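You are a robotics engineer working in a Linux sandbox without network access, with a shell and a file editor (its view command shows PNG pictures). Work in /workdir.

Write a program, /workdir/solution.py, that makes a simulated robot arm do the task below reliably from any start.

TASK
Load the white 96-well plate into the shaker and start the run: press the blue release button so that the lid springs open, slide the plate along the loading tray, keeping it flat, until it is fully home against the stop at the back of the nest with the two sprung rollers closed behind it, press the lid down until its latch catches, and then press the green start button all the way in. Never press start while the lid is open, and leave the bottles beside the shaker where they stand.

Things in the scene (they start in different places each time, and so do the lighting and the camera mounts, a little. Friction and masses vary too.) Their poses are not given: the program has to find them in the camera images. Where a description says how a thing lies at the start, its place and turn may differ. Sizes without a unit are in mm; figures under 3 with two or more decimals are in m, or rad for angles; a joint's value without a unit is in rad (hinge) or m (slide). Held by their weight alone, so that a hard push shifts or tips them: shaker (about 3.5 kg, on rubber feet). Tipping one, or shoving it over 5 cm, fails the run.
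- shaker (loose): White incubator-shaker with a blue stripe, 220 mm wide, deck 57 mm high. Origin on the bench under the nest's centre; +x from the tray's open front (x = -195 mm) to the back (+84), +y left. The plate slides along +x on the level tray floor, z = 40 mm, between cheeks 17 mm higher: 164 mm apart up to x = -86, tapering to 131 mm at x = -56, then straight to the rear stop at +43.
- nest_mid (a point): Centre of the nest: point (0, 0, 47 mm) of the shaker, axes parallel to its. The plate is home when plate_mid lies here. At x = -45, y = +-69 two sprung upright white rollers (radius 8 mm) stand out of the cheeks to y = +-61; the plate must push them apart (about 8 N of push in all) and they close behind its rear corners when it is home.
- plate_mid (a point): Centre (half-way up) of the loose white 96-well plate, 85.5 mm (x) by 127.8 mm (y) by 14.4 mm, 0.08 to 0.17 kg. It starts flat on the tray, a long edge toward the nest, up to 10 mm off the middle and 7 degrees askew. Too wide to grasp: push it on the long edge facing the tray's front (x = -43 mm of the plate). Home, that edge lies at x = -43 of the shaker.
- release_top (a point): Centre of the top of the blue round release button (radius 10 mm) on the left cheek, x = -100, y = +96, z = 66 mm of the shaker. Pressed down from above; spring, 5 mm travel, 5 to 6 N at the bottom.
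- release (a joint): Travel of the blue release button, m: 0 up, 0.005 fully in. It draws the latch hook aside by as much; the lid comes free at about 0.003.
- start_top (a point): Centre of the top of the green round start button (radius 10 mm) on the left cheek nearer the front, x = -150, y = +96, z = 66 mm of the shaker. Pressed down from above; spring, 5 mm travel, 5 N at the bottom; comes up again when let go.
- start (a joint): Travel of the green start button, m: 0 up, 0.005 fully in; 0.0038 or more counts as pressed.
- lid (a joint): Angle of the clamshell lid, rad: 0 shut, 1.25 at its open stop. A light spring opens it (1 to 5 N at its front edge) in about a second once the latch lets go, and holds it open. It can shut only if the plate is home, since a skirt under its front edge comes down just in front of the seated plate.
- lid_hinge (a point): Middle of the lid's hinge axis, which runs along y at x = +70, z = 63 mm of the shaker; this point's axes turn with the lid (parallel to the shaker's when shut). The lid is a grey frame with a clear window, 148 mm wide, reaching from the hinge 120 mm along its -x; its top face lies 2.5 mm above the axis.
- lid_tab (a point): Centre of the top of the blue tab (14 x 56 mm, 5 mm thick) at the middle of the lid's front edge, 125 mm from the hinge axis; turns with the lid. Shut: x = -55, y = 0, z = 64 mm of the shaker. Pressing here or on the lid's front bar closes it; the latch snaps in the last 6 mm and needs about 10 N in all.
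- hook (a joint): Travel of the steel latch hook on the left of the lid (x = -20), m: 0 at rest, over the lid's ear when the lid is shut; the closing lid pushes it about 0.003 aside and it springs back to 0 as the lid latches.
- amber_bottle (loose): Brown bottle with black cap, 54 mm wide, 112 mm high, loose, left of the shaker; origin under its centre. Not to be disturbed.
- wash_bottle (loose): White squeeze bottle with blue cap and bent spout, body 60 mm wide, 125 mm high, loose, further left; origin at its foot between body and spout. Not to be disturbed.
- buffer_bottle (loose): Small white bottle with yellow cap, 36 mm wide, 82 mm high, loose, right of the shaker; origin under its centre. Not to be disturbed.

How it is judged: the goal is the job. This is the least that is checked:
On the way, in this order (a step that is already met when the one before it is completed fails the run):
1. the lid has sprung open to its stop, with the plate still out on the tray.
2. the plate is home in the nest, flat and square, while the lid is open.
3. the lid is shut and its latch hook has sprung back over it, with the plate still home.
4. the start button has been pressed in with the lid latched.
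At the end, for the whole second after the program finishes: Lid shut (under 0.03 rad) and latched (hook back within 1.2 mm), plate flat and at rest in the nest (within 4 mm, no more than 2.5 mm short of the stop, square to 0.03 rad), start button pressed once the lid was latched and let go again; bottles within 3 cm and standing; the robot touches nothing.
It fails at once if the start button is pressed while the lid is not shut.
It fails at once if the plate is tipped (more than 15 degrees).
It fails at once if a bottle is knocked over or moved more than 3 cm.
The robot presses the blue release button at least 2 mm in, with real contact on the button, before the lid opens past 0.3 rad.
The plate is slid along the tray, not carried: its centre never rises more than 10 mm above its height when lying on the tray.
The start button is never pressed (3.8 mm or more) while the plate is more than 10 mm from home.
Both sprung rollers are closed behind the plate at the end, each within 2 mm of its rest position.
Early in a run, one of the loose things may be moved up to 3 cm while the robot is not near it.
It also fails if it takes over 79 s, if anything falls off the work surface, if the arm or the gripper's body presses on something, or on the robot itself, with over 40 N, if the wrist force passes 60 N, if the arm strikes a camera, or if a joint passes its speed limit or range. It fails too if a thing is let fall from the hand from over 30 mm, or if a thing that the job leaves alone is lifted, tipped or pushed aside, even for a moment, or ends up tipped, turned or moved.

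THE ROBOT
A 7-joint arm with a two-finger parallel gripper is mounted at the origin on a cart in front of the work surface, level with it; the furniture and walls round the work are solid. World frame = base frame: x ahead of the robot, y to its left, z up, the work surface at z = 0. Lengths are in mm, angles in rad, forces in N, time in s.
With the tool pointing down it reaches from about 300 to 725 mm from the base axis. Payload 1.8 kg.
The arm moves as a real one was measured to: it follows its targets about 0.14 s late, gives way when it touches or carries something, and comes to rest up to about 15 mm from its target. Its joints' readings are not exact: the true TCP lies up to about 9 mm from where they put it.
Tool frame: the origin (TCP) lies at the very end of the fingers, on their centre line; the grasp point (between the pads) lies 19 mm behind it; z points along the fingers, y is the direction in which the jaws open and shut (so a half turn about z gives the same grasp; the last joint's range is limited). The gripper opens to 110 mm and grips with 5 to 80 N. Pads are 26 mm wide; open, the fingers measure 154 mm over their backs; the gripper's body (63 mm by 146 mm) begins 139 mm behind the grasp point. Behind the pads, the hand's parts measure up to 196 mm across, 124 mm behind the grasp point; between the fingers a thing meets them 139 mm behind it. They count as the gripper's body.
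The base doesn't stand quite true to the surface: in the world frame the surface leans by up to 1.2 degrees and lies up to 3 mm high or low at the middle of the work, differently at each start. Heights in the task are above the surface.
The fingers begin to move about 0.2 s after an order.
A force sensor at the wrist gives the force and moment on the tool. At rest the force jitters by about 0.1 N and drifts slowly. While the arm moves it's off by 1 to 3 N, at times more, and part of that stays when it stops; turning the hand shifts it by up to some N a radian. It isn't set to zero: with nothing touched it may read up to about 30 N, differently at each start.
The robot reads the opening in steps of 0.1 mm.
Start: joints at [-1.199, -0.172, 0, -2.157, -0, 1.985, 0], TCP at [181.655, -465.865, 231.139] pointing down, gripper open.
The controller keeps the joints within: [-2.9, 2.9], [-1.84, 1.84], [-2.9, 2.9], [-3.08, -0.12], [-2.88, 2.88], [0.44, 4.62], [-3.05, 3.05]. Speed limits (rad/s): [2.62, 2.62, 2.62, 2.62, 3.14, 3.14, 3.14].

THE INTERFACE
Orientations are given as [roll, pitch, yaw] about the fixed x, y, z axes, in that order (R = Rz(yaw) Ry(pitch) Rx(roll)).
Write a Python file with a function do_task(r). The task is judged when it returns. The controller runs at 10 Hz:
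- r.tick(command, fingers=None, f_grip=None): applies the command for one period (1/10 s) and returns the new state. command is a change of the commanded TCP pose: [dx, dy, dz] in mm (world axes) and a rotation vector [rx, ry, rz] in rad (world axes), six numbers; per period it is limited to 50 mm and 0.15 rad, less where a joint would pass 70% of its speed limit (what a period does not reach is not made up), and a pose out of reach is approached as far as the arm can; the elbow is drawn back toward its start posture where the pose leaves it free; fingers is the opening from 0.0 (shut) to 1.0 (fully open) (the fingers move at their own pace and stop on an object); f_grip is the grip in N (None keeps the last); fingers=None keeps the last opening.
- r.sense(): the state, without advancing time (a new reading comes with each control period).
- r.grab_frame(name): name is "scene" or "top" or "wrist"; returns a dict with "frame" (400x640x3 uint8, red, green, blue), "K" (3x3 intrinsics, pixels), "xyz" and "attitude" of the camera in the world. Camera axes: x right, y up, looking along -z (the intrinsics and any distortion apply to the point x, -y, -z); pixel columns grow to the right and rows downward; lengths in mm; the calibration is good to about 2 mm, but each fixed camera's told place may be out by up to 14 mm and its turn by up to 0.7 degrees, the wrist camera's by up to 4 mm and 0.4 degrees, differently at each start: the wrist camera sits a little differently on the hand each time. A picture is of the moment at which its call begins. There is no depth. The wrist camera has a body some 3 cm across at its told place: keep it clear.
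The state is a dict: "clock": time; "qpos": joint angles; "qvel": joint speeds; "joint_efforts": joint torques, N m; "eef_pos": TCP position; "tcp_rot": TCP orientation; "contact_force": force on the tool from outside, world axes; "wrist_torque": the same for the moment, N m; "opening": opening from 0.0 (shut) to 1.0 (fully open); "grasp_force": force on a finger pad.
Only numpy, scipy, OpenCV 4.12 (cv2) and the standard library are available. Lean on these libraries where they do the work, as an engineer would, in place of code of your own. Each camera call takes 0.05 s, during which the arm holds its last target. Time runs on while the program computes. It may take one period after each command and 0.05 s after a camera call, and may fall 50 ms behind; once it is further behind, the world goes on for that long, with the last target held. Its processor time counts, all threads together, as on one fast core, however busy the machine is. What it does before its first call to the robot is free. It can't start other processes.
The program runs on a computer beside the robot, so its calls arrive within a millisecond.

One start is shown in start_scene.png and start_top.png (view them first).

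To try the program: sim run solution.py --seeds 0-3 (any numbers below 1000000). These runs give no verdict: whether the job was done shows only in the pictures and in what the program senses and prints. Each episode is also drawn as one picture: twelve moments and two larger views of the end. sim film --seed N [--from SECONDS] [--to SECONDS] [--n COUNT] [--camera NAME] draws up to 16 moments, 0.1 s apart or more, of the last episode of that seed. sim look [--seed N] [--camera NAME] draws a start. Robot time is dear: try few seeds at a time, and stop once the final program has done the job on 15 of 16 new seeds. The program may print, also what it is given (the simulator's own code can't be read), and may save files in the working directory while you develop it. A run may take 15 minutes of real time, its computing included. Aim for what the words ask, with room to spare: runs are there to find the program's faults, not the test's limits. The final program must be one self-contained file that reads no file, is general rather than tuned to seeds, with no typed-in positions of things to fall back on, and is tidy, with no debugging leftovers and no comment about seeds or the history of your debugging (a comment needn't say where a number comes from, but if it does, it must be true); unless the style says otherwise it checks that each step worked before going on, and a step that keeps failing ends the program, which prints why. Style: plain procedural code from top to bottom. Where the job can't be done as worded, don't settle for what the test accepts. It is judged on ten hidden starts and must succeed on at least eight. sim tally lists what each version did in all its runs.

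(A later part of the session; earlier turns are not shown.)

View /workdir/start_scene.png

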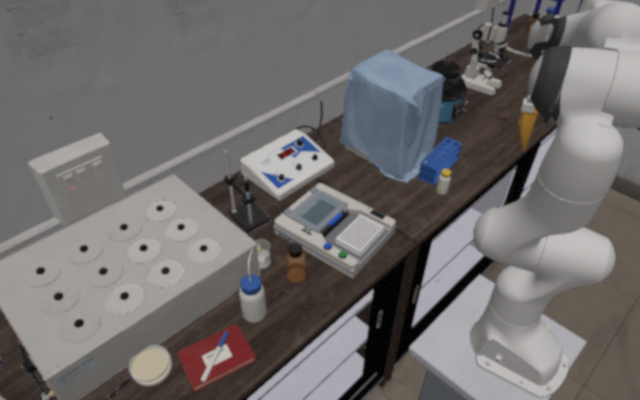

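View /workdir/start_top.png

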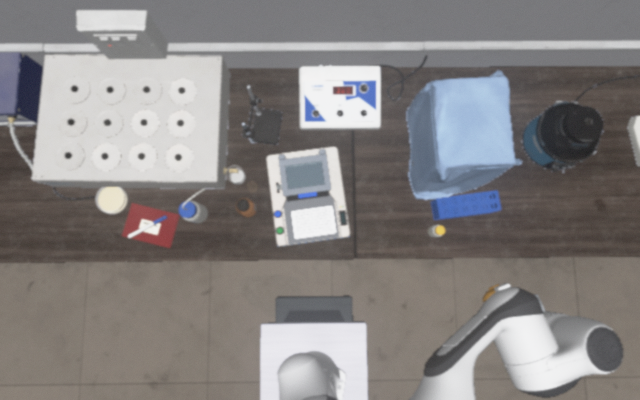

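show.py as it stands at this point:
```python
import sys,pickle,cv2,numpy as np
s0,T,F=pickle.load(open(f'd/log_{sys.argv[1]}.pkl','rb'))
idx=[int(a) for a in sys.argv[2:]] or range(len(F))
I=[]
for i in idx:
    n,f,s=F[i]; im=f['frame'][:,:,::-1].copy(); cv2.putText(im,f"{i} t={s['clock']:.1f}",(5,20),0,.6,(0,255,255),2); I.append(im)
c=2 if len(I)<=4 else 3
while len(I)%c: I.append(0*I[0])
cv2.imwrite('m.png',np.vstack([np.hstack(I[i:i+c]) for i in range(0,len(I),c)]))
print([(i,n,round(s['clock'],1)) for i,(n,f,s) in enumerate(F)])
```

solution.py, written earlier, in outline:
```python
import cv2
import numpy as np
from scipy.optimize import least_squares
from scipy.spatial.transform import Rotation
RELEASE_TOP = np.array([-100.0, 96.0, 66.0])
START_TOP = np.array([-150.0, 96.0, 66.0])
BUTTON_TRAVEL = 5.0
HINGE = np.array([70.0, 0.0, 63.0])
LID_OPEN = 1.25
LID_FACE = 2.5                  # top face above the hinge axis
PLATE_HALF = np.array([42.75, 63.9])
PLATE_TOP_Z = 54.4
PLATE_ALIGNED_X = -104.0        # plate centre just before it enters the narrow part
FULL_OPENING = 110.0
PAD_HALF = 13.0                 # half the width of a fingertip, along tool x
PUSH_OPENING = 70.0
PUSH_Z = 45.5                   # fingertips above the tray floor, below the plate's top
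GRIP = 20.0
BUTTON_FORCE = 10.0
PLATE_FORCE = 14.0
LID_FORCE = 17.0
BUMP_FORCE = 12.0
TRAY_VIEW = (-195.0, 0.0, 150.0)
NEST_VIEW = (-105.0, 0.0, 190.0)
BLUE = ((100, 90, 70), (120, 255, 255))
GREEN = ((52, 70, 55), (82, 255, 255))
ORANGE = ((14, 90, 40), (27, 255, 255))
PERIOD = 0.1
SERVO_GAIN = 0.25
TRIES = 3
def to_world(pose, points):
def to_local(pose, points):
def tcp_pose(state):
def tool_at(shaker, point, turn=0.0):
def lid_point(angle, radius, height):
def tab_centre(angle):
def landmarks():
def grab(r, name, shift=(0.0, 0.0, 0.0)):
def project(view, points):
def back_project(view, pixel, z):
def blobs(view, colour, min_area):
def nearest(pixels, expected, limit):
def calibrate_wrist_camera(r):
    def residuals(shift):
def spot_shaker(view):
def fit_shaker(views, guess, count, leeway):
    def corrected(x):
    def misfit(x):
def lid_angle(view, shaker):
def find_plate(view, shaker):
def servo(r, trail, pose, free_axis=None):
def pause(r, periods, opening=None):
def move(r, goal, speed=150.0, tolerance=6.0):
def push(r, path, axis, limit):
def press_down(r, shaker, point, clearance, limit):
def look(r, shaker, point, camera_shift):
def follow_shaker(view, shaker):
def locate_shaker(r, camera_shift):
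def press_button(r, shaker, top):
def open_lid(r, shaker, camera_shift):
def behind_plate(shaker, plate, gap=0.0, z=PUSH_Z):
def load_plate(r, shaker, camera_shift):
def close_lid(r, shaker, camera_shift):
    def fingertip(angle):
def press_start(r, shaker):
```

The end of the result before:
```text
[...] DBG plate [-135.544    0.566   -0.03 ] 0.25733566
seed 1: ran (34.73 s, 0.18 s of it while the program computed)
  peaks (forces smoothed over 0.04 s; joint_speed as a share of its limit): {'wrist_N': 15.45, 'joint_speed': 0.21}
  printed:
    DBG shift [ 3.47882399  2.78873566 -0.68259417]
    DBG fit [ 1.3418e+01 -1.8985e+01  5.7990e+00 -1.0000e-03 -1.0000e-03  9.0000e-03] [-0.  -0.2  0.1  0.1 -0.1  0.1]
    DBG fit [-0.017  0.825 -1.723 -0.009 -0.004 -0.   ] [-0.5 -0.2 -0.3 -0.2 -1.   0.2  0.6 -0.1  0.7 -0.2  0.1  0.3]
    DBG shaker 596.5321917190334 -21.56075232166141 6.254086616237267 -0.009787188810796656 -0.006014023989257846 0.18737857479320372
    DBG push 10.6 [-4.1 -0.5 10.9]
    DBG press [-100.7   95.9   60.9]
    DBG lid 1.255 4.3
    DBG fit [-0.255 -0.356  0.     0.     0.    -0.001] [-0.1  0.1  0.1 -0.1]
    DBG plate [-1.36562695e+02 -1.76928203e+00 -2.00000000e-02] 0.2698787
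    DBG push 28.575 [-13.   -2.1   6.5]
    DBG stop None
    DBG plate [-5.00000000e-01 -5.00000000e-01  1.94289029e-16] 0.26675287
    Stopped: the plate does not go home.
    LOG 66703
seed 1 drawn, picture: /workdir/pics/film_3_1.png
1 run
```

```bash
cd /workdir; python3 show.py 66703 3 4 5 6; cat > tr.py <<'E'
import sys,pickle
from solution import *
np.set_printoptions(precision=1,suppress=True,linewidth=170,floatmode='fixed')
s0,T,F=pickle.load(open(f'd/log_{sys.argv[1]}.pkl','rb'))
a=[float(x) for x in sys.argv[2:]];sh=(np.array(a[2:5]),Rotation.from_rotvec(a[5:8]))
p,Rc=tcp_pose(s0);f0=None
for c,s in T:
    p=p+c[:3];Rc=Rotation.from_rotvec(c[3:])*Rc
    if a[0]<=s['clock']<=a[1]:
        if f0 is None:f0=s['contact_force']
        e=lambda R:(sh[1].inv()*R*Rotation.from_euler('x',np.pi)).as_rotvec()*1000
        print('%.1f'%s['clock'],to_local(sh,s['eef_pos']),'lead',sh[1].inv().apply(p-s['eef_pos']),'F',sh[1].inv().apply(s['contact_force']-f0),'rot',e(tcp_pose(s)[1]).round().astype(int),e(Rc).round().astype(int),round(s['opening'],2))
E
python3 tr.py 66703 6.5 30 596.53 -21.56 6.25 -0.0098 -0.006 0.1874
```

View /workdir/m.png

```text
[(0, 'wrist', 0.1), (1, 'top', 0.1), (2, 'wrist', 4.2), (3, 'wrist', 5.7), (4, 'wrist', 14.2), (5, 'wrist', 15.6), (6, 'wrist', 33.3)]
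6.5 [-119.0   95.7  102.9] lead [22.4 -0.4 -8.2] F [0.0 0.0 0.0] rot [-1 -3  1] [-6  5 -8] 0.0
6.6 [-109.4   96.6   98.1] lead [16.6 -1.2 -4.7] F [ 0.1  0.9 -0.1] rot [2 1 1] [-6  6 -8] 0.0
6.7 [-102.5   97.0   94.0] lead [10.7 -1.9 -0.5] F [-1.0 -0.7  0.8] rot [6 5 0] [-6  6 -9] 0.0
6.8 [-98.6  97.0  91.5] lead [ 7.0 -2.0  0.6] F [-0.0  1.1 -0.5] rot [8 8 0] [-6  6 -9] 0.0
6.9 [-97.0  96.7  90.0] lead [ 4.9 -1.9 -1.0] F [0.1 0.6 0.4] rot [ 8 10  0] [-8  4 -9] 0.0
7.0 [-96.4  96.4  89.0] lead [ 3.5 -1.7 -3.9] F [-0.3  0.6  0.7] rot [7 9 0] [-10   1  -9] 0.0
7.1 [-95.1  96.2  87.7] lead [ 1.4 -1.7 -7.1] F [-0.4  0.8  1.1] rot [5 6 0] [-12  -1  -9] 0.0
7.2 [-94.0  96.1  85.2] lead [-0.8 -1.7 -8.6] F [-0.5  0.9  0.7] rot [3 3 0] [-13  -3  -9] 0.0
7.3 [-94.2  96.1  81.2] lead [-2.2 -1.7 -7.0] F [-0.3 -0.1  0.3] rot [2 2 0] [-14  -3  -9] 0.0
7.4 [-95.6  96.2  77.2] lead [-2.3 -1.8 -3.9] F [-0.2  0.1  0.5] rot [2 3 0] [-14  -4  -8] 0.0
7.5 [-97.3  96.3  74.5] lead [-1.7 -1.9 -1.8] F [-0.3  0.5  1.0] rot [2 4 0] [-14  -4  -8] 0.0
7.6 [-98.4  96.2  73.0] lead [-1.3 -1.9 -0.5] F [-0.2  0.7  0.6] rot [1 4 0] [-15  -5  -8] 0.0
7.7 [-98.9  96.2  72.3] lead [-0.8 -1.9  0.2] F [-0.1  0.3  0.7] rot [1 4 0] [-15  -5  -8] 0.0
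7.8 [-99.0  96.2  72.2] lead [-0.7 -1.8  0.4] F [-0.1  0.6  1.1] rot [1 4 0] [-15  -5  -8] 0.0
7.9 [-98.9  96.2  72.2] lead [-1.1 -1.9  0.3] F [-0.0  0.6  0.8] rot [1 4 0] [-15  -6  -8] 0.0
8.0 [-98.7  96.1  72.1] lead [-1.6 -1.9 -0.8] F [0.0 0.7 1.2] rot [1 3 0] [-15  -7  -8] 0.0
8.1 [-98.7  96.0  71.7] lead [-1.9 -1.8 -1.5] F [-0.2  0.7  1.1] rot [1 2 0] [-16  -8  -8] 0.0
8.2 [-99.1  95.9  70.7] lead [-1.8 -1.7 -1.8] F [0.2 1.1 0.5] rot [0 1 0] [-16  -8  -8] 0.0
8.3 [-99.7  95.9  69.7] lead [-1.5 -1.7 -2.0] F [-0.4  1.0  1.1] rot [0 0 0] [-16  -9  -8] 0.0
8.4 [-100.3   95.9   68.7] lead [-1.0 -1.6 -2.2] F [0.2 0.5 0.9] rot [-1  0  0] [-16  -9  -8] 0.0
8.5 [-100.7   95.9   67.9] lead [-0.4 -1.6 -2.6] F [0.1 0.6 0.7] rot [-1 -1  0] [-16  -8  -8] 0.0
8.6 [-101.1   95.8   67.2] lead [ 0.1 -1.5 -3.1] F [-0.3  1.1  0.5] rot [-1 -1  0] [-15  -8  -8] 0.0
8.7 [-101.0   95.8   66.8] lead [ 0.3 -1.5 -3.9] F [-0.6  0.8  2.1] rot [-1 -2  0] [-15  -8  -8] 0.0
8.8 [-101.0   95.8   66.8] lead [ 0.5 -1.4 -5.1] F [-0.8  0.7  2.1] rot [-1 -2  0] [-15  -7  -8] 0.0
8.9 [-101.0   95.9   66.6] lead [ 0.8 -1.4 -6.1] F [-0.9  0.7  2.9] rot [-1 -2  0] [-15  -7  -8] 0.0
9.0 [-101.0   95.9   66.1] lead [ 1.0 -1.4 -6.8] F [-1.0  0.6  3.1] rot [-1 -2  0] [-14  -6  -8] 0.0
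9.1 [-101.0   95.9   65.4] lead [ 1.2 -1.4 -7.3] F [-1.2  0.6  3.5] rot [-1 -2  0] [-14  -6  -8] 0.0
9.2 [-101.0   95.9   64.6] lead [ 1.5 -1.3 -7.7] F [-1.1  0.7  4.3] rot [-1 -1  0] [-14  -5  -8] 0.0
9.3 [-100.9   95.9   64.0] lead [ 1.7 -1.3 -8.3] F [-1.2  0.9  4.8] rot [-1 -1  0] [-14  -5  -8] 0.0
9.4 [-100.9   95.9   63.4] lead [ 1.9 -1.3 -8.9] F [-1.5  0.8  4.2] rot [-1 -1  0] [-14  -5  -8] 0.0
9.5 [-100.9   95.9   62.7] lead [ 2.1 -1.3 -9.4] F [-1.7  0.8  5.0] rot [0 0 0] [-13  -5  -8] 0.0
9.6 [-100.9   95.9   61.9] lead [ 2.3 -1.3 -9.8] F [-1.9  1.0  6.0] rot [0 0 0] [-13  -4  -8] 0.0
9.7 [-100.9   95.9   61.3] lead [  2.5  -1.2 -10.3] F [-2.3  0.8  7.7] rot [0 0 0] [-13  -5  -8] 0.0
9.8 [-100.8   95.9   61.2] lead [  2.7  -1.2 -11.5] F [-2.8  0.8  8.4] rot [0 0 0] [-13  -5  -8] 0.0
9.9 [-100.8   95.9   61.2] lead [  2.9  -1.2 -12.7] F [-2.9  0.8  8.3] rot [0 0 0] [-13  -5  -8] 0.0
10.0 [-100.8   95.9   61.1] lead [  3.1  -1.2 -13.8] F [-3.2  0.9  9.1] rot [-1  0  0] [-13  -5  -8] 0.0
10.1 [-100.8   95.9   61.1] lead [  3.3  -1.2 -14.9] F [-3.6  1.0  9.7] rot [-1  0  0] [-13  -5  -8] 0.0
10.2 [-100.7   95.9   61.0] lead [  3.4  -1.1 -16.1] F [-3.7  0.8 10.9] rot [-1  0  0] [-13  -5  -8] 0.0
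10.3 [-100.7   95.9   60.9] lead [  3.6  -1.1 -17.2] F [-4.1  0.9 11.6] rot [-1  0  0] [-13  -5  -8] 0.0
10.4 [-100.7   95.9   60.9] lead [  3.6  -1.1 -17.2] F [-4.2  1.1 11.9] rot [0 0 0] [-13  -5  -8] 0.0
10.5 [-100.7   95.9   60.9] lead [  3.6  -1.1 -17.2] F [-4.4  0.9 12.0] rot [0 0 0] [-13  -5  -8] 0.0
10.6 [-100.7   95.9   60.9] lead [  3.6  -1.1 -17.2] F [-4.2  0.8 11.9] rot [0 0 0] [-13  -5  -8] 0.0
10.7 [-100.7   95.9   60.9] lead [  3.7  -1.1 -14.2] F [-4.2  0.9 12.1] rot [0 0 0] [-12  -5  -8] 0.0
10.8 [-100.7   95.9   60.9] lead [  3.9  -1.1 -11.2] F [-4.4  0.8 11.9] rot [0 0 0] [-12  -5  -8] 0.0
10.9 [-100.7   95.9   60.9] lead [ 4.1 -1.1 -8.2] F [-4.2  0.8 12.1] rot [0 0 0] [-12  -5  -8] 0.0
11.0 [-100.6   95.9   60.9] lead [ 4.2 -1.1 -5.2] F [-4.5  0.6 11.5] rot [0 0 0] [-12  -5  -7] 0.0
11.1 [-100.5   95.9   61.0] lead [ 4.3 -1.1 -2.3] F [-4.8  0.8 10.9] rot [0 0 0] [-12  -5  -7] 0.0
11.2 [-100.5   95.9   61.2] lead [ 4.4 -1.0  0.5] F [-4.0  0.8  8.5] rot [0 0 0] [-12  -5  -7] 0.0
11.3 [-100.4   95.9   61.5] lead [ 4.4 -1.0  3.2] F [-3.4  0.8  5.9] rot [0 1 0] [-12  -5  -7] 0.0
11.4 [-100.4   95.9   61.9] lead [ 4.5 -1.0  5.8] F [-3.1  0.5  5.5] rot [0 2 0] [-12  -5  -7] 0.0
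11.5 [-100.2   95.9   62.8] lead [ 4.4 -1.0  7.9] F [-3.0  0.5  4.6] rot [0 3 0] [-12  -6  -7] 0.0
11.6 [-99.0  95.9  64.5] lead [ 3.3 -0.9  9.2] F [-2.7  0.9  3.6] rot [0 2 0] [-12  -7  -7] 0.0
11.7 [-97.4  95.8  66.4] lead [ 1.6 -0.8  9.9] F [-1.7  0.5  1.9] rot [-1 -1  0] [-12  -7  -7] 0.0
11.8 [-95.6  95.8  68.1] lead [-0.8 -0.7 14.3] F [0.0 0.8 0.4] rot [-1 -4  0] [-11  -6  -7] 0.0
11.9 [-94.7  95.8  70.7] lead [-2.7 -0.7 20.3] F [-0.2  1.1  0.8] rot [-1 -4  0] [-11  -5  -7] 0.0
12.0 [-95.0  95.7  76.1] lead [-3.8 -0.5 24.7] F [ 0.7 -0.4 -0.7] rot [-1 -1  1] [-11  -4  -7] 0.0
12.1 [-95.5  95.4  84.6] lead [-4.5 -0.2 25.8] F [ 1.4  1.3 -1.3] rot [-2  2  0] [-11  -4  -8] 0.0
12.2 [-96.0  95.1  95.1] lead [-5.2  0.2 22.8] F [0.0 1.3 1.3] rot [-3  1  0] [-10  -5  -8] 0.0
12.3 [-96.7  94.9 105.0] lead [-5.4  0.7 16.0] F [0.6 0.5 1.5] rot [-4 -1  0] [-9 -5 -8] 0.0
12.4 [-97.6  94.7 112.0] lead [-5.4  1.1  9.0] F [-0.1  0.0  1.8] rot [-5 -4  0] [-8 -5 -8] 0.0
12.5 [-98.1  94.7 115.3] lead [-4.9  1.2  5.7] F [-0.5  0.9  1.7] rot [-5 -6  0] [-8 -5 -8] 0.0
12.6 [-98.3  94.6 115.7] lead [-4.8 -0.6  6.7] F [-0.1  0.9  0.7] rot [-5 -6  0] [-8 -4 -8] 0.0
12.7 [-98.9  93.6 115.6] lead [-4.5 -4.7 10.8] F [-0.3  1.0  1.4] rot [-5 -4 -3] [-8 -4 -8] 0.24
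12.8 [-100.0   90.9  116.1] lead [-3.8 -9.7 16.6] F [0.0 0.9 0.2] rot [-4 -2 -9] [-8 -4 -7] 0.6
12.9 [-101.0   85.9  119.3] lead [ -3.1 -14.7  21.8] F [1.4 1.2 0.1] rot [ -3   1 -15] [-7 -4 -5] 0.93
13.0 [-101.2   78.6  126.0] lead [ -3.1 -19.0  24.9] F [-0.5  0.1  1.0] rot [ -2   2 -16] [-7 -5 -1] 0.99
13.1 [-101.0   69.1  135.6] lead [ -3.8 -22.2  25.7] F [-0.4  2.3  0.5] rot [  0   1 -13] [-7 -6  3] 1.0
13.2 [-100.9   57.7  146.9] lead [ -4.6 -23.6  24.6] F [-0.0  1.1  1.6] rot [  2  -2 -10] [-7 -7  6] 1.0
13.3 [-101.1   45.0  158.3] lead [ -5.2 -23.0  22.2] F [1.1 1.7 1.1] rot [ 4 -4 -8] [-8 -6  9] 1.0
13.4 [-101.9   31.9  168.7] lead [ -5.4 -20.6  19.2] F [-0.3  0.1  0.5] rot [ 4 -6 -6] [-9 -5 11] 1.0
13.5 [-102.9   20.2  177.3] lead [ -5.2 -17.1  16.1] F [-0.9  0.5  0.9] rot [ 3 -7 -4] [-10  -4  12] 1.0
13.6 [-103.7   10.9  183.8] lead [ -5.0 -13.1  13.0] F [-0.6 -0.6  0.7] rot [ 2 -7 -3] [-11  -2  13] 1.0
13.7 [-104.1    4.6  187.9] lead [-4.8 -8.7  9.7] F [-0.4 -0.2  0.0] rot [ 2 -6 -2] [-11   0  14] 1.0
13.8 [-104.4    1.8  190.0] lead [-4.6 -5.9  7.3] F [ 0.0 -0.2  0.7] rot [ 1 -5 -1] [-12   1  15] 1.0
13.9 [-104.7    1.4  190.3] lead [-4.4 -5.5  7.0] F [0.1 1.0 0.5] rot [ 1 -4 -1] [-12   1  15] 1.0
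14.0 [-105.0    1.4  190.3] lead [-4.1 -5.6  7.0] F [-0.0  0.7  0.5] rot [ 1 -4  0] [-12   1  15] 1.0
14.1 [-105.1    1.5  190.2] lead [-4.0 -5.6  7.1] F [-0.3  1.0  0.6] rot [ 1 -3  0] [-12   1  15] 1.0
14.2 [-105.1    1.6  190.2] lead [-6.5 -5.7  6.0] F [-0.1  0.8  0.8] rot [ 1 -3  0] [-12   1  15] 1.0
14.3 [-105.6    1.4  190.1] lead [-12.8  -5.7   3.0] F [-0.0  0.8  0.9] rot [ 2 -2  0] [-12   2  15] 1.0
14.4 [-107.6    0.5  188.8] lead [-21.1  -5.0  -0.3] F [-0.0  1.7  0.9] rot [2 1 0] [-12   2  15] 1.0
14.6 [-114.5   -0.4  184.9] lead [-27.2  -4.0  -2.2] F [0.4 1.2 0.8] rot [ 4 10  0] [-13   1  14] 1.0
14.7 [-125.7   -1.2  179.3] lead [-30.5  -3.1  -2.8] F [ 0.7 -0.1  0.9] rot [ 5 18  0] [-13  -2  14] 1.0
14.8 [-139.0   -1.7  173.1] lead [-31.8  -2.2  -2.7] F [ 1.0  0.2 -0.0] rot [ 5 21 -1] [-15  -6  14] 1.0
14.8 [-153.6   -1.7  167.0] lead [-30.5  -1.8  -2.0] F [0.2 0.6 2.0] rot [ 5 20 -1] [-16 -12  15] 1.0
14.9 [-168.3   -1.0  161.5] lead [-26.7  -2.0  -1.1] F [-1.2 -0.2 -0.3] rot [ 4 16 -1] [-17 -17  15] 1.0
15.1 [-181.5    0.1  157.1] lead [-20.6  -2.9   0.2] F [-0.4  0.8  0.7] rot [ 4 11  0] [-18 -21  15] 1.0
15.2 [-191.7    1.3  154.0] lead [-12.7  -4.1   2.1] F [-1.0 -0.1  0.1] rot [3 5 0] [-19 -23  15] 1.0
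15.2 [-197.8    2.3  152.4] lead [-6.0 -5.4  3.4] F [-1.0  0.8  0.0] rot [ 3 -2  0] [-20 -25  15] 1.0
15.3 [-200.0    2.8  151.9] lead [-3.7 -5.9  3.8] F [-0.2  0.4  0.7] rot [ 2 -7  0] [-20 -25  15] 1.0
15.4 [-200.2    2.8  152.0] lead [-3.5 -5.9  3.8] F [-0.3  0.4  0.8] rot [ 1 -9  1] [-20 -25  15] 1.0
15.6 [-199.9    2.6  152.1] lead [-3.9 -5.7  3.7] F [-0.1  0.5  0.7] rot [  0 -10   2] [-20 -25  15] 1.0
15.8 [-199.8    2.3  152.2] lead [-4.0 -5.4  3.6] F [0.0 0.6 0.3] rot [ -2 -10   2] [-20 -25  15] 1.0
15.9 [-199.7    2.1  152.1] lead [-4.1 -5.2  0.8] F [-0.2  0.5  0.6] rot [ -3 -10   2] [-20 -24  14] 1.0
16.0 [-199.5    1.7  151.2] lead [-4.4 -5.1 -5.8] F [0.0 0.3 1.3] rot [ -4 -12   2] [-20 -23  12] 0.77
16.1 [-199.7    1.4  147.7] lead [ -4.6  -5.1 -13.5] F [-0.6 -0.0  0.5] rot [ -6 -17   1] [-19 -22   9] 0.65
16.2 [-200.9    1.3  140.9] lead [ -3.8  -5.4 -20.3] F [-1.0  1.8  1.8] rot [ -7 -21  -1] [-18 -18   5] 0.64
16.3 [-202.4    1.2  130.4] lead [ -2.4  -5.7 -24.7] F [0.1 1.6 1.2] rot [ -8 -24  -2] [-16 -13   1] 0.64
16.4 [-203.7    0.9  116.9] lead [ -0.9  -5.9 -25.8] F [-0.4  0.8  1.6] rot [ -8 -22  -4] [-14  -7  -3] 0.64
16.5 [-204.5    0.4  102.0] lead [  0.5  -5.8 -23.4] F [-1.1  1.0 -0.4] rot [ -7 -17  -6] [-12  -2  -8] 0.64
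16.6 [-204.9   -0.4   87.8] lead [  1.6  -5.3 -18.0] F [-0.1  1.3 -0.2] rot [-6 -9 -8] [-10   3 -11] 0.64
16.7 [-204.9   -1.2   76.0] lead [ 2.4 -4.5 -9.7] F [-0.0  0.4  0.4] rot [-5  0 -9] [ -8   5 -14] 0.64
16.8 [-205.3   -1.6   67.8] lead [ 3.7 -3.9 -1.4] F [ 0.2  0.4 -0.2] rot [-4  7 -9] [ -7   4 -17] 0.64
16.9 [-205.8   -1.7   63.9] lead [ 5.2 -3.6  3.3] F [-0.2  0.8 -0.2] rot [ -3  11 -10] [ -6   3 -19] 0.64
17.0 [-205.7   -1.9   63.5] lead [ 6.0 -3.3  5.0] F [-0.3  0.5  0.4] rot [ -4  11 -10] [ -5   0 -22] 0.64
17.1 [-204.5   -2.3   64.4] lead [ 5.8 -2.5  5.6] F [-0.4  0.5  0.3] rot [-5  9 -9] [ -5  -3 -25] 0.64
17.2 [-202.9   -3.0   65.5] lead [ 5.0 -1.5  5.7] F [0.2 1.0 0.3] rot [-6  7 -9] [ -3  -5 -28] 0.64
17.3 [-201.6   -3.4   66.5] lead [ 4.0 -0.5  5.7] F [-0.4  0.5  0.7] rot [ -6   4 -10] [ -2  -7 -31] 0.64
17.4 [-200.6   -3.3   67.1] lead [ 3.0 -0.0  5.9] F [-0.3  0.3  0.1] rot [ -5   2 -12] [  0  -8 -33] 0.64
17.5 [-200.1   -2.9   67.3] lead [2.2 0.2 6.2] F [-0.0  0.6  0.7] rot [ -4   1 -14] [  1  -8 -35] 0.64
17.6 [-199.8   -2.4   67.4] lead [1.6 0.3 6.6] F [-0.4  0.7  0.5] rot [ -3   1 -16] [  2  -9 -37] 0.64
17.7 [-199.7   -2.0   67.4] lead [1.0 0.3 7.1] F [-0.5  0.5  0.6] rot [ -2   0 -17] [  3  -9 -38] 0.64
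17.8 [-199.6   -1.8   67.4] lead [0.5 0.4 7.6] F [-0.3  0.7  0.6] rot [ -1   0 -18] [  3  -9 -39] 0.64
17.9 [-199.6   -1.6   67.4] lead [0.3 0.3 6.7] F [-0.2  0.5  0.6] rot [  0   0 -19] [  3  -9 -39] 0.64
18.0 [-199.6   -1.6   67.4] lead [0.1 0.3 4.2] F [-0.2  0.7  0.7] rot [  0   0 -19] [  3  -9 -39] 0.64
18.1 [-199.6   -1.6   67.4] lead [-0.3  0.4  0.6] F [-0.0  0.8  0.9] rot [  0   0 -20] [  3  -9 -39] 0.64
18.2 [-199.6   -1.6   67.4] lead [-0.7  0.6 -4.0] F [-0.1  0.5  0.8] rot [  0   0 -20] [  3  -9 -39] 0.64
18.3 [-199.7   -1.6   66.6] lead [-1.1  0.7 -8.5] F [0.3 0.6 1.1] rot [ -1  -2 -21] [  3  -9 -39] 0.64
18.4 [-200.0   -1.4   63.9] lead [ -1.3   0.7 -11.4] F [0.2 0.2 1.5] rot [ -1  -4 -21] [  4  -8 -40] 0.64
18.5 [-200.9   -1.1   59.3] lead [ -0.8   0.5 -11.6] F [-0.3  0.6  1.5] rot [ -1  -5 -21] [  4  -7 -39] 0.64
18.6 [-202.0   -0.7   53.8] lead [ 0.1  0.1 -9.2] F [-0.8  0.6  0.7] rot [ -1  -4 -21] [  4  -6 -39] 0.64
18.7 [-202.8   -0.4   49.1] lead [ 1.1 -0.2 -6.0] F [-0.1 -0.1  0.3] rot [  0  -1 -22] [  4  -5 -39] 0.64
18.8 [-203.0   -0.4   45.9] lead [ 1.6 -0.4 -3.6] F [-0.5  1.0  0.7] rot [  0   2 -22] [  5  -5 -39] 0.64
18.9 [-203.1   -0.4   44.1] lead [ 1.7 -0.4 -1.8] F [-0.3  0.5  0.8] rot [  1   3 -22] [  5  -5 -39] 0.64
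19.0 [-203.2   -0.4   43.5] lead [ 1.8 -0.4 -1.2] F [-0.2  0.4  0.6] rot [  1   3 -22] [  5  -5 -39] 0.64
19.1 [-203.1   -0.4   43.5] lead [ 1.7 -0.6 -0.7] F [-0.1  0.2  0.7] rot [  1   3 -22] [  4  -6 -38] 0.64
19.2 [-203.0   -0.5   43.6] lead [ 3.6 -0.6 -0.3] F [-0.4  0.3  0.8] rot [  0   3 -23] [  4  -6 -38] 0.64
19.3 [-202.5   -0.4   43.7] lead [ 5.1 -0.8  0.1] F [0.1 0.3 0.7] rot [  0   1 -22] [  4  -7 -37] 0.64
19.4 [-201.9   -0.1   43.8] lead [ 6.4 -1.3  0.4] F [-0.2  0.2  0.7] rot [  0   0 -22] [  4  -7 -37] 0.64
19.5 [-201.2    0.3   44.1] lead [ 7.8 -1.8  0.6] F [-0.3  0.5  0.5] rot [  0  -1 -21] [  4  -7 -37] 0.64
19.6 [-199.9    0.3   44.8] lead [ 8.5 -2.2  0.2] F [-0.2  0.7  0.5] rot [ -1  -3 -20] [  4  -7 -36] 0.64
19.7 [-197.9    0.1   45.7] lead [ 8.5 -2.2 -0.5] F [-1.1  0.4  1.0] rot [ -2  -6 -20] [  4  -6 -35] 0.64
19.8 [-195.6   -0.4   46.4] lead [ 8.2 -2.0 -1.2] F [ 0.1 -0.3  0.5] rot [ -2  -7 -19] [  5  -5 -34] 0.64
19.9 [-193.2   -0.8   46.6] lead [ 7.8 -1.6 -1.7] F [-0.3  0.6  0.4] rot [ -3  -8 -18] [  5  -3 -33] 0.64
20.0 [-191.2   -1.2   46.3] lead [ 7.8 -1.2 -1.6] F [-1.0  0.6  0.8] rot [ -3  -8 -18] [  6  -1 -31] 0.64
20.1 [-189.1   -1.5   45.7] lead [ 7.7 -0.9 -1.3] F [-1.3  0.7  0.9] rot [ -3  -7 -17] [  7   1 -30] 0.64
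20.2 [-186.8   -1.7   45.2] lead [ 7.4 -0.4 -0.8] F [-0.7  1.0  1.3] rot [ -3  -6 -16] [  8   3 -29] 0.64
20.3 [-184.5   -1.8   44.8] lead [ 7.1 -0.1 -0.3] F [-0.4  1.1  0.7] rot [ -3  -5 -15] [  8   4 -27] 0.64
20.4 [-182.5   -1.8   44.6] lead [7.1 0.3 0.0] F [-0.5  0.3  0.9] rot [ -2  -4 -13] [  9   5 -26] 0.64
20.5 [-180.5   -1.8   44.7] lead [7.0 0.6 0.2] F [-0.4  0.4  0.2] rot [ -2  -2 -12] [ 10   6 -24] 0.64
20.6 [-178.5   -1.7   44.7] lead [7.1 0.8 0.4] F [-0.7  0.2  0.5] rot [ -2  -1 -11] [ 10   7 -22] 0.64
20.7 [-176.6   -1.6   44.8] lead [7.2 1.0 0.5] F [-0.6  0.4  0.7] rot [ -1   0 -10] [ 10   7 -21] 0.64
20.8 [-174.6   -1.5   44.9] lead [7.2 1.2 0.5] F [-0.6  0.6  0.6] rot [-1  1 -9] [ 11   7 -19] 0.64
20.9 [-172.7   -1.4   45.1] lead [7.3 1.4 0.5] F [-1.2  0.0  0.2] rot [-1  1 -8] [ 11   7 -18] 0.64
21.0 [-170.7   -1.3   45.2] lead [7.3 1.6 0.5] F [-0.5  0.5  0.5] rot [-1  1 -6] [ 11   7 -16] 0.64
21.1 [-168.8   -1.3   45.4] lead [7.4 1.8 0.4] F [-1.0  0.3  0.7] rot [-1  1 -5] [ 12   7 -14] 0.64
21.2 [-166.9   -1.2   45.4] lead [7.5 2.0 0.4] F [-0.5  0.7 -0.1] rot [-1  1 -4] [ 12   6 -13] 0.64
21.3 [-165.0   -1.2   45.5] lead [7.6 2.1 0.3] F [-0.3  0.9  0.3] rot [-1  1 -3] [ 12   6 -12] 0.64
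21.4 [-163.1   -1.1   45.5] lead [7.6 2.3 0.3] F [-0.9  0.1  0.4] rot [-1  0 -2] [ 12   6 -12] 0.64
21.5 [-161.1   -1.1   45.5] lead [7.7 2.5 0.3] F [-0.3  0.7  0.5] rot [-1  0 -2] [ 12   6 -11] 0.64
21.6 [-159.2   -1.1   45.5] lead [7.8 2.7 0.3] F [-1.0  0.4  0.5] rot [ 0  0 -1] [ 13   6 -11] 0.64
21.7 [-157.3   -1.1   45.5] lead [7.9 2.9 0.4] F [-0.5  0.7  0.6] rot [0 0 0] [ 13   6 -11] 0.64
21.8 [-155.3   -1.1   45.4] lead [7.9 3.1 0.4] F [-0.3  0.4  0.5] rot [0 0 1] [ 13   6 -11] 0.64
21.9 [-153.4   -1.1   45.4] lead [8.0 3.3 0.4] F [-0.6  0.2  0.7] rot [0 0 2] [ 13   6 -12] 0.64
22.0 [-151.5   -1.1   45.4] lead [8.1 3.5 0.4] F [-0.9  0.3  0.2] rot [0 0 2] [ 13   6 -12] 0.64
22.1 [-149.5   -1.2   45.4] lead [8.1 3.7 0.4] F [-0.1  0.5  0.6] rot [0 0 3] [ 13   5 -13] 0.64
22.2 [-147.6   -1.2   45.5] lead [8.2 3.9 0.4] F [-0.5  0.9  0.2] rot [1 0 4] [ 13   5 -14] 0.64
22.3 [-146.3   -1.0   45.4] lead [8.8 3.9 0.6] F [-0.9  0.5  1.3] rot [1 2 4] [ 13   5 -15] 0.64
22.4 [-145.8   -0.6   45.2] lead [10.4  3.8  0.7] F [-2.4  0.1  1.8] rot [2 5 3] [ 12   5 -16] 0.64
22.5 [-145.7   -0.6   45.2] lead [12.3  3.8  0.8] F [-2.6  0.7  1.8] rot [3 8 2] [ 12   4 -17] 0.64
22.6 [-145.6   -0.5   45.2] lead [14.2  3.8  0.9] F [-3.5  0.8  2.4] rot [ 4 10  1] [ 11   2 -18] 0.64
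22.7 [-145.5   -0.5   45.2] lead [16.1  3.8  1.0] F [-4.2  0.3  2.9] rot [ 4 12  1] [ 10  -1 -19] 0.64
22.8 [-145.4   -0.5   45.2] lead [18.0  3.8  1.1] F [-4.8  0.4  3.1] rot [ 4 13  0] [  9  -4 -19] 0.64
22.9 [-145.3   -0.4   45.2] lead [19.9  3.8  1.2] F [-5.6  0.4  3.6] rot [ 5 14  0] [  8  -7 -19] 0.64
23.0 [-145.2   -0.4   45.2] lead [21.7  3.8  1.2] F [-6.4  0.1  3.6] rot [ 5 14 -1] [  7 -11 -19] 0.64
23.1 [-145.0   -0.4   45.2] lead [23.6  3.8  1.3] F [-7.0  0.5  4.2] rot [ 5 14 -1] [  6 -14 -19] 0.64
23.2 [-144.9   -0.4   45.2] lead [25.5  3.8  1.4] F [-7.6  0.1  4.3] rot [ 5 14 -1] [  5 -18 -19] 0.64
23.3 [-144.8   -0.4   45.2] lead [27.4  3.8  1.5] F [-8.3  0.2  4.6] rot [ 5 14 -2] [  4 -21 -19] 0.64
23.4 [-144.4   -0.2   45.2] lead [29.0  3.6  1.6] F [-7.8  0.1  3.9] rot [ 4 14 -2] [  3 -24 -19] 0.64
23.5 [-143.0    0.1   45.2] lead [29.6  3.3  1.6] F [-5.5 -0.0  1.2] rot [ 4 13 -3] [  2 -28 -18] 0.64
23.6 [-137.1   -0.1   45.4] lead [25.7  3.4  1.5] F [-2.9  0.4  0.3] rot [ 1  2 -3] [  1 -31 -18] 0.64
23.7 [-129.4   -0.2   45.6] lead [19.9  3.4  1.4] F [-1.9  0.1  0.4] rot [ -2 -10  -3] [  0 -32 -17] 0.64
23.8 [-124.7    0.1   45.4] lead [17.3  3.1  1.5] F [-1.9  0.1  1.0] rot [ -3 -14  -2] [  1 -29 -17] 0.64
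23.9 [-121.4   -0.1   45.4] lead [15.9  3.2  1.6] F [-1.6  0.8  0.2] rot [ -3 -15  -1] [  2 -26 -16] 0.64
24.0 [-118.3   -0.5   45.3] lead [14.9  3.6  1.7] F [-1.2  1.0  0.7] rot [ -4 -17  -1] [  2 -22 -16] 0.64
24.1 [-115.4   -0.8   45.2] lead [13.9  3.8  1.8] F [-2.1  0.8  0.8] rot [ -4 -17  -1] [  3 -18 -16] 0.64
24.2 [-113.1   -0.7   45.2] lead [13.6  3.9  1.9] F [-1.9  0.6  1.1] rot [ -3 -15   0] [  4 -13 -16] 0.64
24.3 [-111.0   -0.5   45.2] lead [13.6  3.8  2.0] F [-1.5  0.3  1.1] rot [ -2 -11  -1] [  5 -10 -16] 0.64
24.4 [-108.9   -0.4   45.3] lead [13.4  3.7  2.0] F [-1.7  0.4  0.3] rot [-1 -8 -1] [  5  -7 -16] 0.64
24.5 [-106.7   -0.4   45.3] lead [13.2  3.7  2.0] F [-1.6  0.3  0.1] rot [ 0 -5 -1] [  6  -5 -16] 0.64
24.6 [-104.4   -0.4   45.3] lead [13.0  3.7  2.0] F [-2.0  0.3  0.1] rot [ 0 -3 -1] [  6  -4 -16] 0.64
24.7 [-102.3   -0.3   45.3] lead [12.8  3.6  2.1] F [-1.7  0.8 -0.1] rot [ 1 -1 -1] [  6  -3 -16] 0.64
24.8 [-100.1   -0.3   45.3] lead [12.7  3.6  2.2] F [-1.1  0.5 -0.1] rot [ 1 -1 -1] [  5  -2 -16] 0.64
24.9 [-98.1  -0.2  45.3] lead [12.6  3.5  2.2] F [-2.0  0.4  0.4] rot [ 1  0 -1] [  5  -2 -16] 0.64
25.0 [-96.0  -0.2  45.3] lead [12.6  3.4  2.3] F [-1.6  0.1 -0.4] rot [ 1  0 -1] [  5  -2 -16] 0.64
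25.1 [-94.0  -0.1  45.2] lead [12.6  3.3  2.4] F [-1.5  0.3  0.6] rot [ 2  0 -1] [  4  -2 -15] 0.64
25.2 [-92.0  -0.1  45.2] lead [12.6  3.2  2.5] F [-1.3  0.5  0.4] rot [ 2  0 -1] [  4  -2 -15] 0.64
25.3 [-90.0  -0.0  45.2] lead [12.6  3.0  2.6] F [-1.6  0.5  0.4] rot [ 2  0 -1] [  4  -3 -15] 0.64
25.4 [-88.0   0.0  45.2] lead [12.6  2.9  2.7] F [-2.0  0.8 -0.2] rot [ 2  0 -1] [  3  -3 -15] 0.64
25.5 [-86.0   0.0  45.2] lead [12.6  2.8  2.8] F [-1.6  0.4  0.1] rot [ 2  0 -1] [  3  -3 -15] 0.64
25.6 [-84.0   0.1  45.2] lead [12.6  2.7  2.8] F [-2.0  0.5  0.1] rot [ 2  0 -1] [  2  -3 -15] 0.64
25.7 [-82.0   0.1  45.2] lead [12.6  2.5  2.9] F [-1.6  0.0 -0.3] rot [ 2  0 -1] [  2  -3 -14] 0.64
25.8 [-80.0   0.1  45.2] lead [12.6  2.4  3.0] F [-1.9  0.7 -0.1] rot [ 2  0 -1] [  2  -3 -14] 0.64
25.9 [-78.0   0.1  45.2] lead [12.6  2.2  3.0] F [-1.2  0.7  0.0] rot [ 2  0 -1] [  1  -3 -14] 0.64
26.0 [-75.9   0.2  45.3] lead [12.5  2.1  3.0] F [-1.7  0.6 -0.4] rot [ 2  0 -1] [  1  -3 -14] 0.64
26.1 [-73.9   0.2  45.4] lead [12.5  1.9  3.0] F [-1.1  0.1  0.1] rot [ 2  0 -1] [  0  -3 -14] 0.64
26.2 [-71.9   0.2  45.4] lead [12.5  1.8  3.0] F [-1.7  0.4 -0.3] rot [ 2  0 -1] [  0  -3 -14] 0.64
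26.3 [-69.8   0.2  45.5] lead [12.4  1.6  3.0] F [-1.3  0.0 -0.1] rot [ 2  0 -1] [ -1  -3 -13] 0.64
26.4 [-67.8   0.2  45.5] lead [12.4  1.4  2.9] F [-1.8  0.5 -0.4] rot [ 2  0 -1] [ -1  -3 -13] 0.64
26.5 [-65.8   0.2  45.5] lead [12.4  1.3  2.9] F [-1.7  0.8 -0.4] rot [ 2  0 -1] [ -2  -2 -13] 0.64
26.6 [-63.7   0.2  45.5] lead [12.3  1.1  2.9] F [-1.9  0.3 -0.4] rot [ 2  0 -1] [ -2  -2 -13] 0.64
26.7 [-61.2   0.2  45.7] lead [11.8  1.0  2.8] F [-1.2  0.2  0.4] rot [ 2 -2 -1] [ -3  -2 -13] 0.64
26.8 [-57.3   0.3  46.6] lead [9.9 0.8 1.8] F [-0.4  0.4  1.2] rot [ 1 -5  0] [ -3  -2 -13] 0.64
26.9 [-56.4   0.6  46.8] lead [11.0  0.3  1.4] F [-2.8  0.5  1.7] rot [ 2 -2 -2] [ -3  -1 -13] 0.64
27.0 [-56.4   0.6  46.7] lead [13.0  0.0  1.0] F [-3.3  0.6  1.7] rot [ 3  3 -3] [ -4   0 -13] 0.64
27.1 [-56.3   0.6  46.7] lead [14.9 -0.2  0.8] F [-3.8  0.8  2.0] rot [ 4  6 -3] [ -4  -1 -12] 0.64
27.2 [-56.2   0.6  46.7] lead [16.8 -0.5  0.5] F [-4.7  0.5  2.8] rot [ 4 10 -3] [ -5  -3 -11] 0.64
27.3 [-56.1   0.6  46.7] lead [18.7 -0.8  0.2] F [-5.2  0.5  3.2] rot [ 5 12 -3] [ -6  -5 -11] 0.64
27.4 [-56.0   0.6  46.6] lead [20.6 -1.0 -0.0] F [-6.3  0.4  3.7] rot [ 5 14 -3] [ -8  -8 -10] 0.64
27.5 [-56.0   0.6  46.6] lead [22.5 -1.3 -0.3] F [-7.0  0.6  4.3] rot [ 6 14 -3] [ -9 -11  -9] 0.64
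27.6 [-55.9   0.6  46.6] lead [24.5 -1.5 -0.5] F [-7.6  0.4  4.7] rot [ 6 15 -3] [-10 -15  -9] 0.64
27.7 [-55.8   0.6  46.6] lead [26.4 -1.8 -0.8] F [-8.3  0.2  5.1] rot [ 6 15 -3] [-12 -19  -8] 0.64
27.8 [-55.7   0.6  46.5] lead [28.3 -2.0 -1.0] F [-9.2  0.4  5.4] rot [ 6 15 -3] [-13 -22  -7] 0.64
27.9 [-55.7   0.6  46.4] lead [30.3 -2.3 -1.1] F [-9.7  0.5  5.3] rot [ 5 15 -2] [-15 -26  -7] 0.64
28.0 [-55.7   0.6  46.1] lead [32.2 -2.6 -1.0] F [-10.0   0.5   5.6] rot [ 4 16 -2] [-16 -30  -6] 0.64
28.1 [-55.6   0.6  45.6] lead [34.2 -2.8 -0.7] F [-10.3   0.5   6.0] rot [ 4 16 -2] [-17 -34  -6] 0.64
28.2 [-55.6   0.6  45.2] lead [36.2 -3.1 -0.4] F [-11.1   0.5   6.4] rot [ 4 17 -2] [-18 -38  -6] 0.64
28.3 [-55.6   0.6  45.1] lead [38.2 -3.3 -0.2] F [-11.9   0.5   6.8] rot [ 3 17 -2] [-19 -42  -5] 0.64
28.4 [-55.5   0.6  45.1] lead [40.1 -3.6 -0.1] F [-12.2   0.7   6.5] rot [ 3 17 -2] [-20 -47  -5] 0.64
28.5 [-55.5   0.6  45.1] lead [42.0 -3.8  0.0] F [-12.6   0.7   7.0] rot [ 3 17 -2] [-20 -51  -5] 0.64
28.6 [-55.4   0.6  45.1] lead [44.0 -4.1  0.1] F [-13.3   0.7   7.2] rot [ 3 17 -2] [-21 -55  -5] 0.64
28.7 [-55.4   0.6  45.1] lead [41.0 -4.3  0.2] F [-13.4   1.1   7.3] rot [ 3 17 -2] [-22 -59  -4] 0.64
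28.8 [-55.4   0.5  45.1] lead [38.0 -4.5  0.3] F [-13.5   1.3   7.2] rot [ 3 17 -2] [-23 -64  -4] 0.64
28.9 [-55.4   0.5  45.0] lead [35.0 -4.7  0.6] F [-13.7   1.9   8.3] rot [ 3 17 -2] [-23 -68  -4] 0.64
29.0 [-55.6   0.3  43.9] lead [32.1 -4.7  1.8] F [-13.0   2.1   7.7] rot [ 2 15 -2] [-24 -72  -4] 0.64
29.1 [-55.8  -0.2  41.8] lead [29.3 -4.4  4.3] F [-12.3   1.6   7.0] rot [ 1 10 -3] [-25 -76  -3] 0.64
29.2 [-55.9  -0.6  39.5] lead [26.5 -4.0  7.5] F [-12.5   2.2   8.0] rot [ 0  4 -4] [-25 -78  -3] 0.64
29.3 [-56.0  -0.7  39.2] lead [23.5 -3.9  9.3] F [-10.4   2.0   4.7] rot [-2 -1 -4] [-25 -79  -2] 0.64
29.4 [-56.0  -0.7  39.3] lead [20.6 -3.8 10.8] F [-9.2  2.2  4.5] rot [-3 -7 -4] [-24 -79  -1] 0.64
29.5 [-56.0  -0.7  39.4] lead [17.6 -3.7 12.3] F [-8.1  1.8  3.1] rot [ -4 -12  -4] [-23 -77   0] 0.64
29.6 [-56.1  -0.7  39.6] lead [14.7 -3.6 13.5] F [-6.2  1.6  1.6] rot [ -5 -16  -4] [-22 -74   1] 0.64
29.7 [-56.2  -0.7  39.9] lead [11.7 -3.5 14.8] F [-5.1  1.4 -0.0] rot [ -6 -19  -4] [-21 -70   2] 0.64
29.8 [-56.3  -0.8  40.3] lead [ 8.8 -3.4 15.8] F [-4.7  1.7 -0.7] rot [ -6 -20  -5] [-20 -66   3] 0.64
29.9 [-56.3  -0.9  41.0] lead [ 5.9 -3.2 16.4] F [-3.7  1.3 -0.9] rot [ -6 -21  -5] [-18 -61   4] 0.64
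30.0 [-56.3  -1.4  42.2] lead [ 2.9 -2.6 16.3] F [-3.2  1.4 -0.8] rot [ -7 -23  -6] [-17 -56   5] 0.64
```

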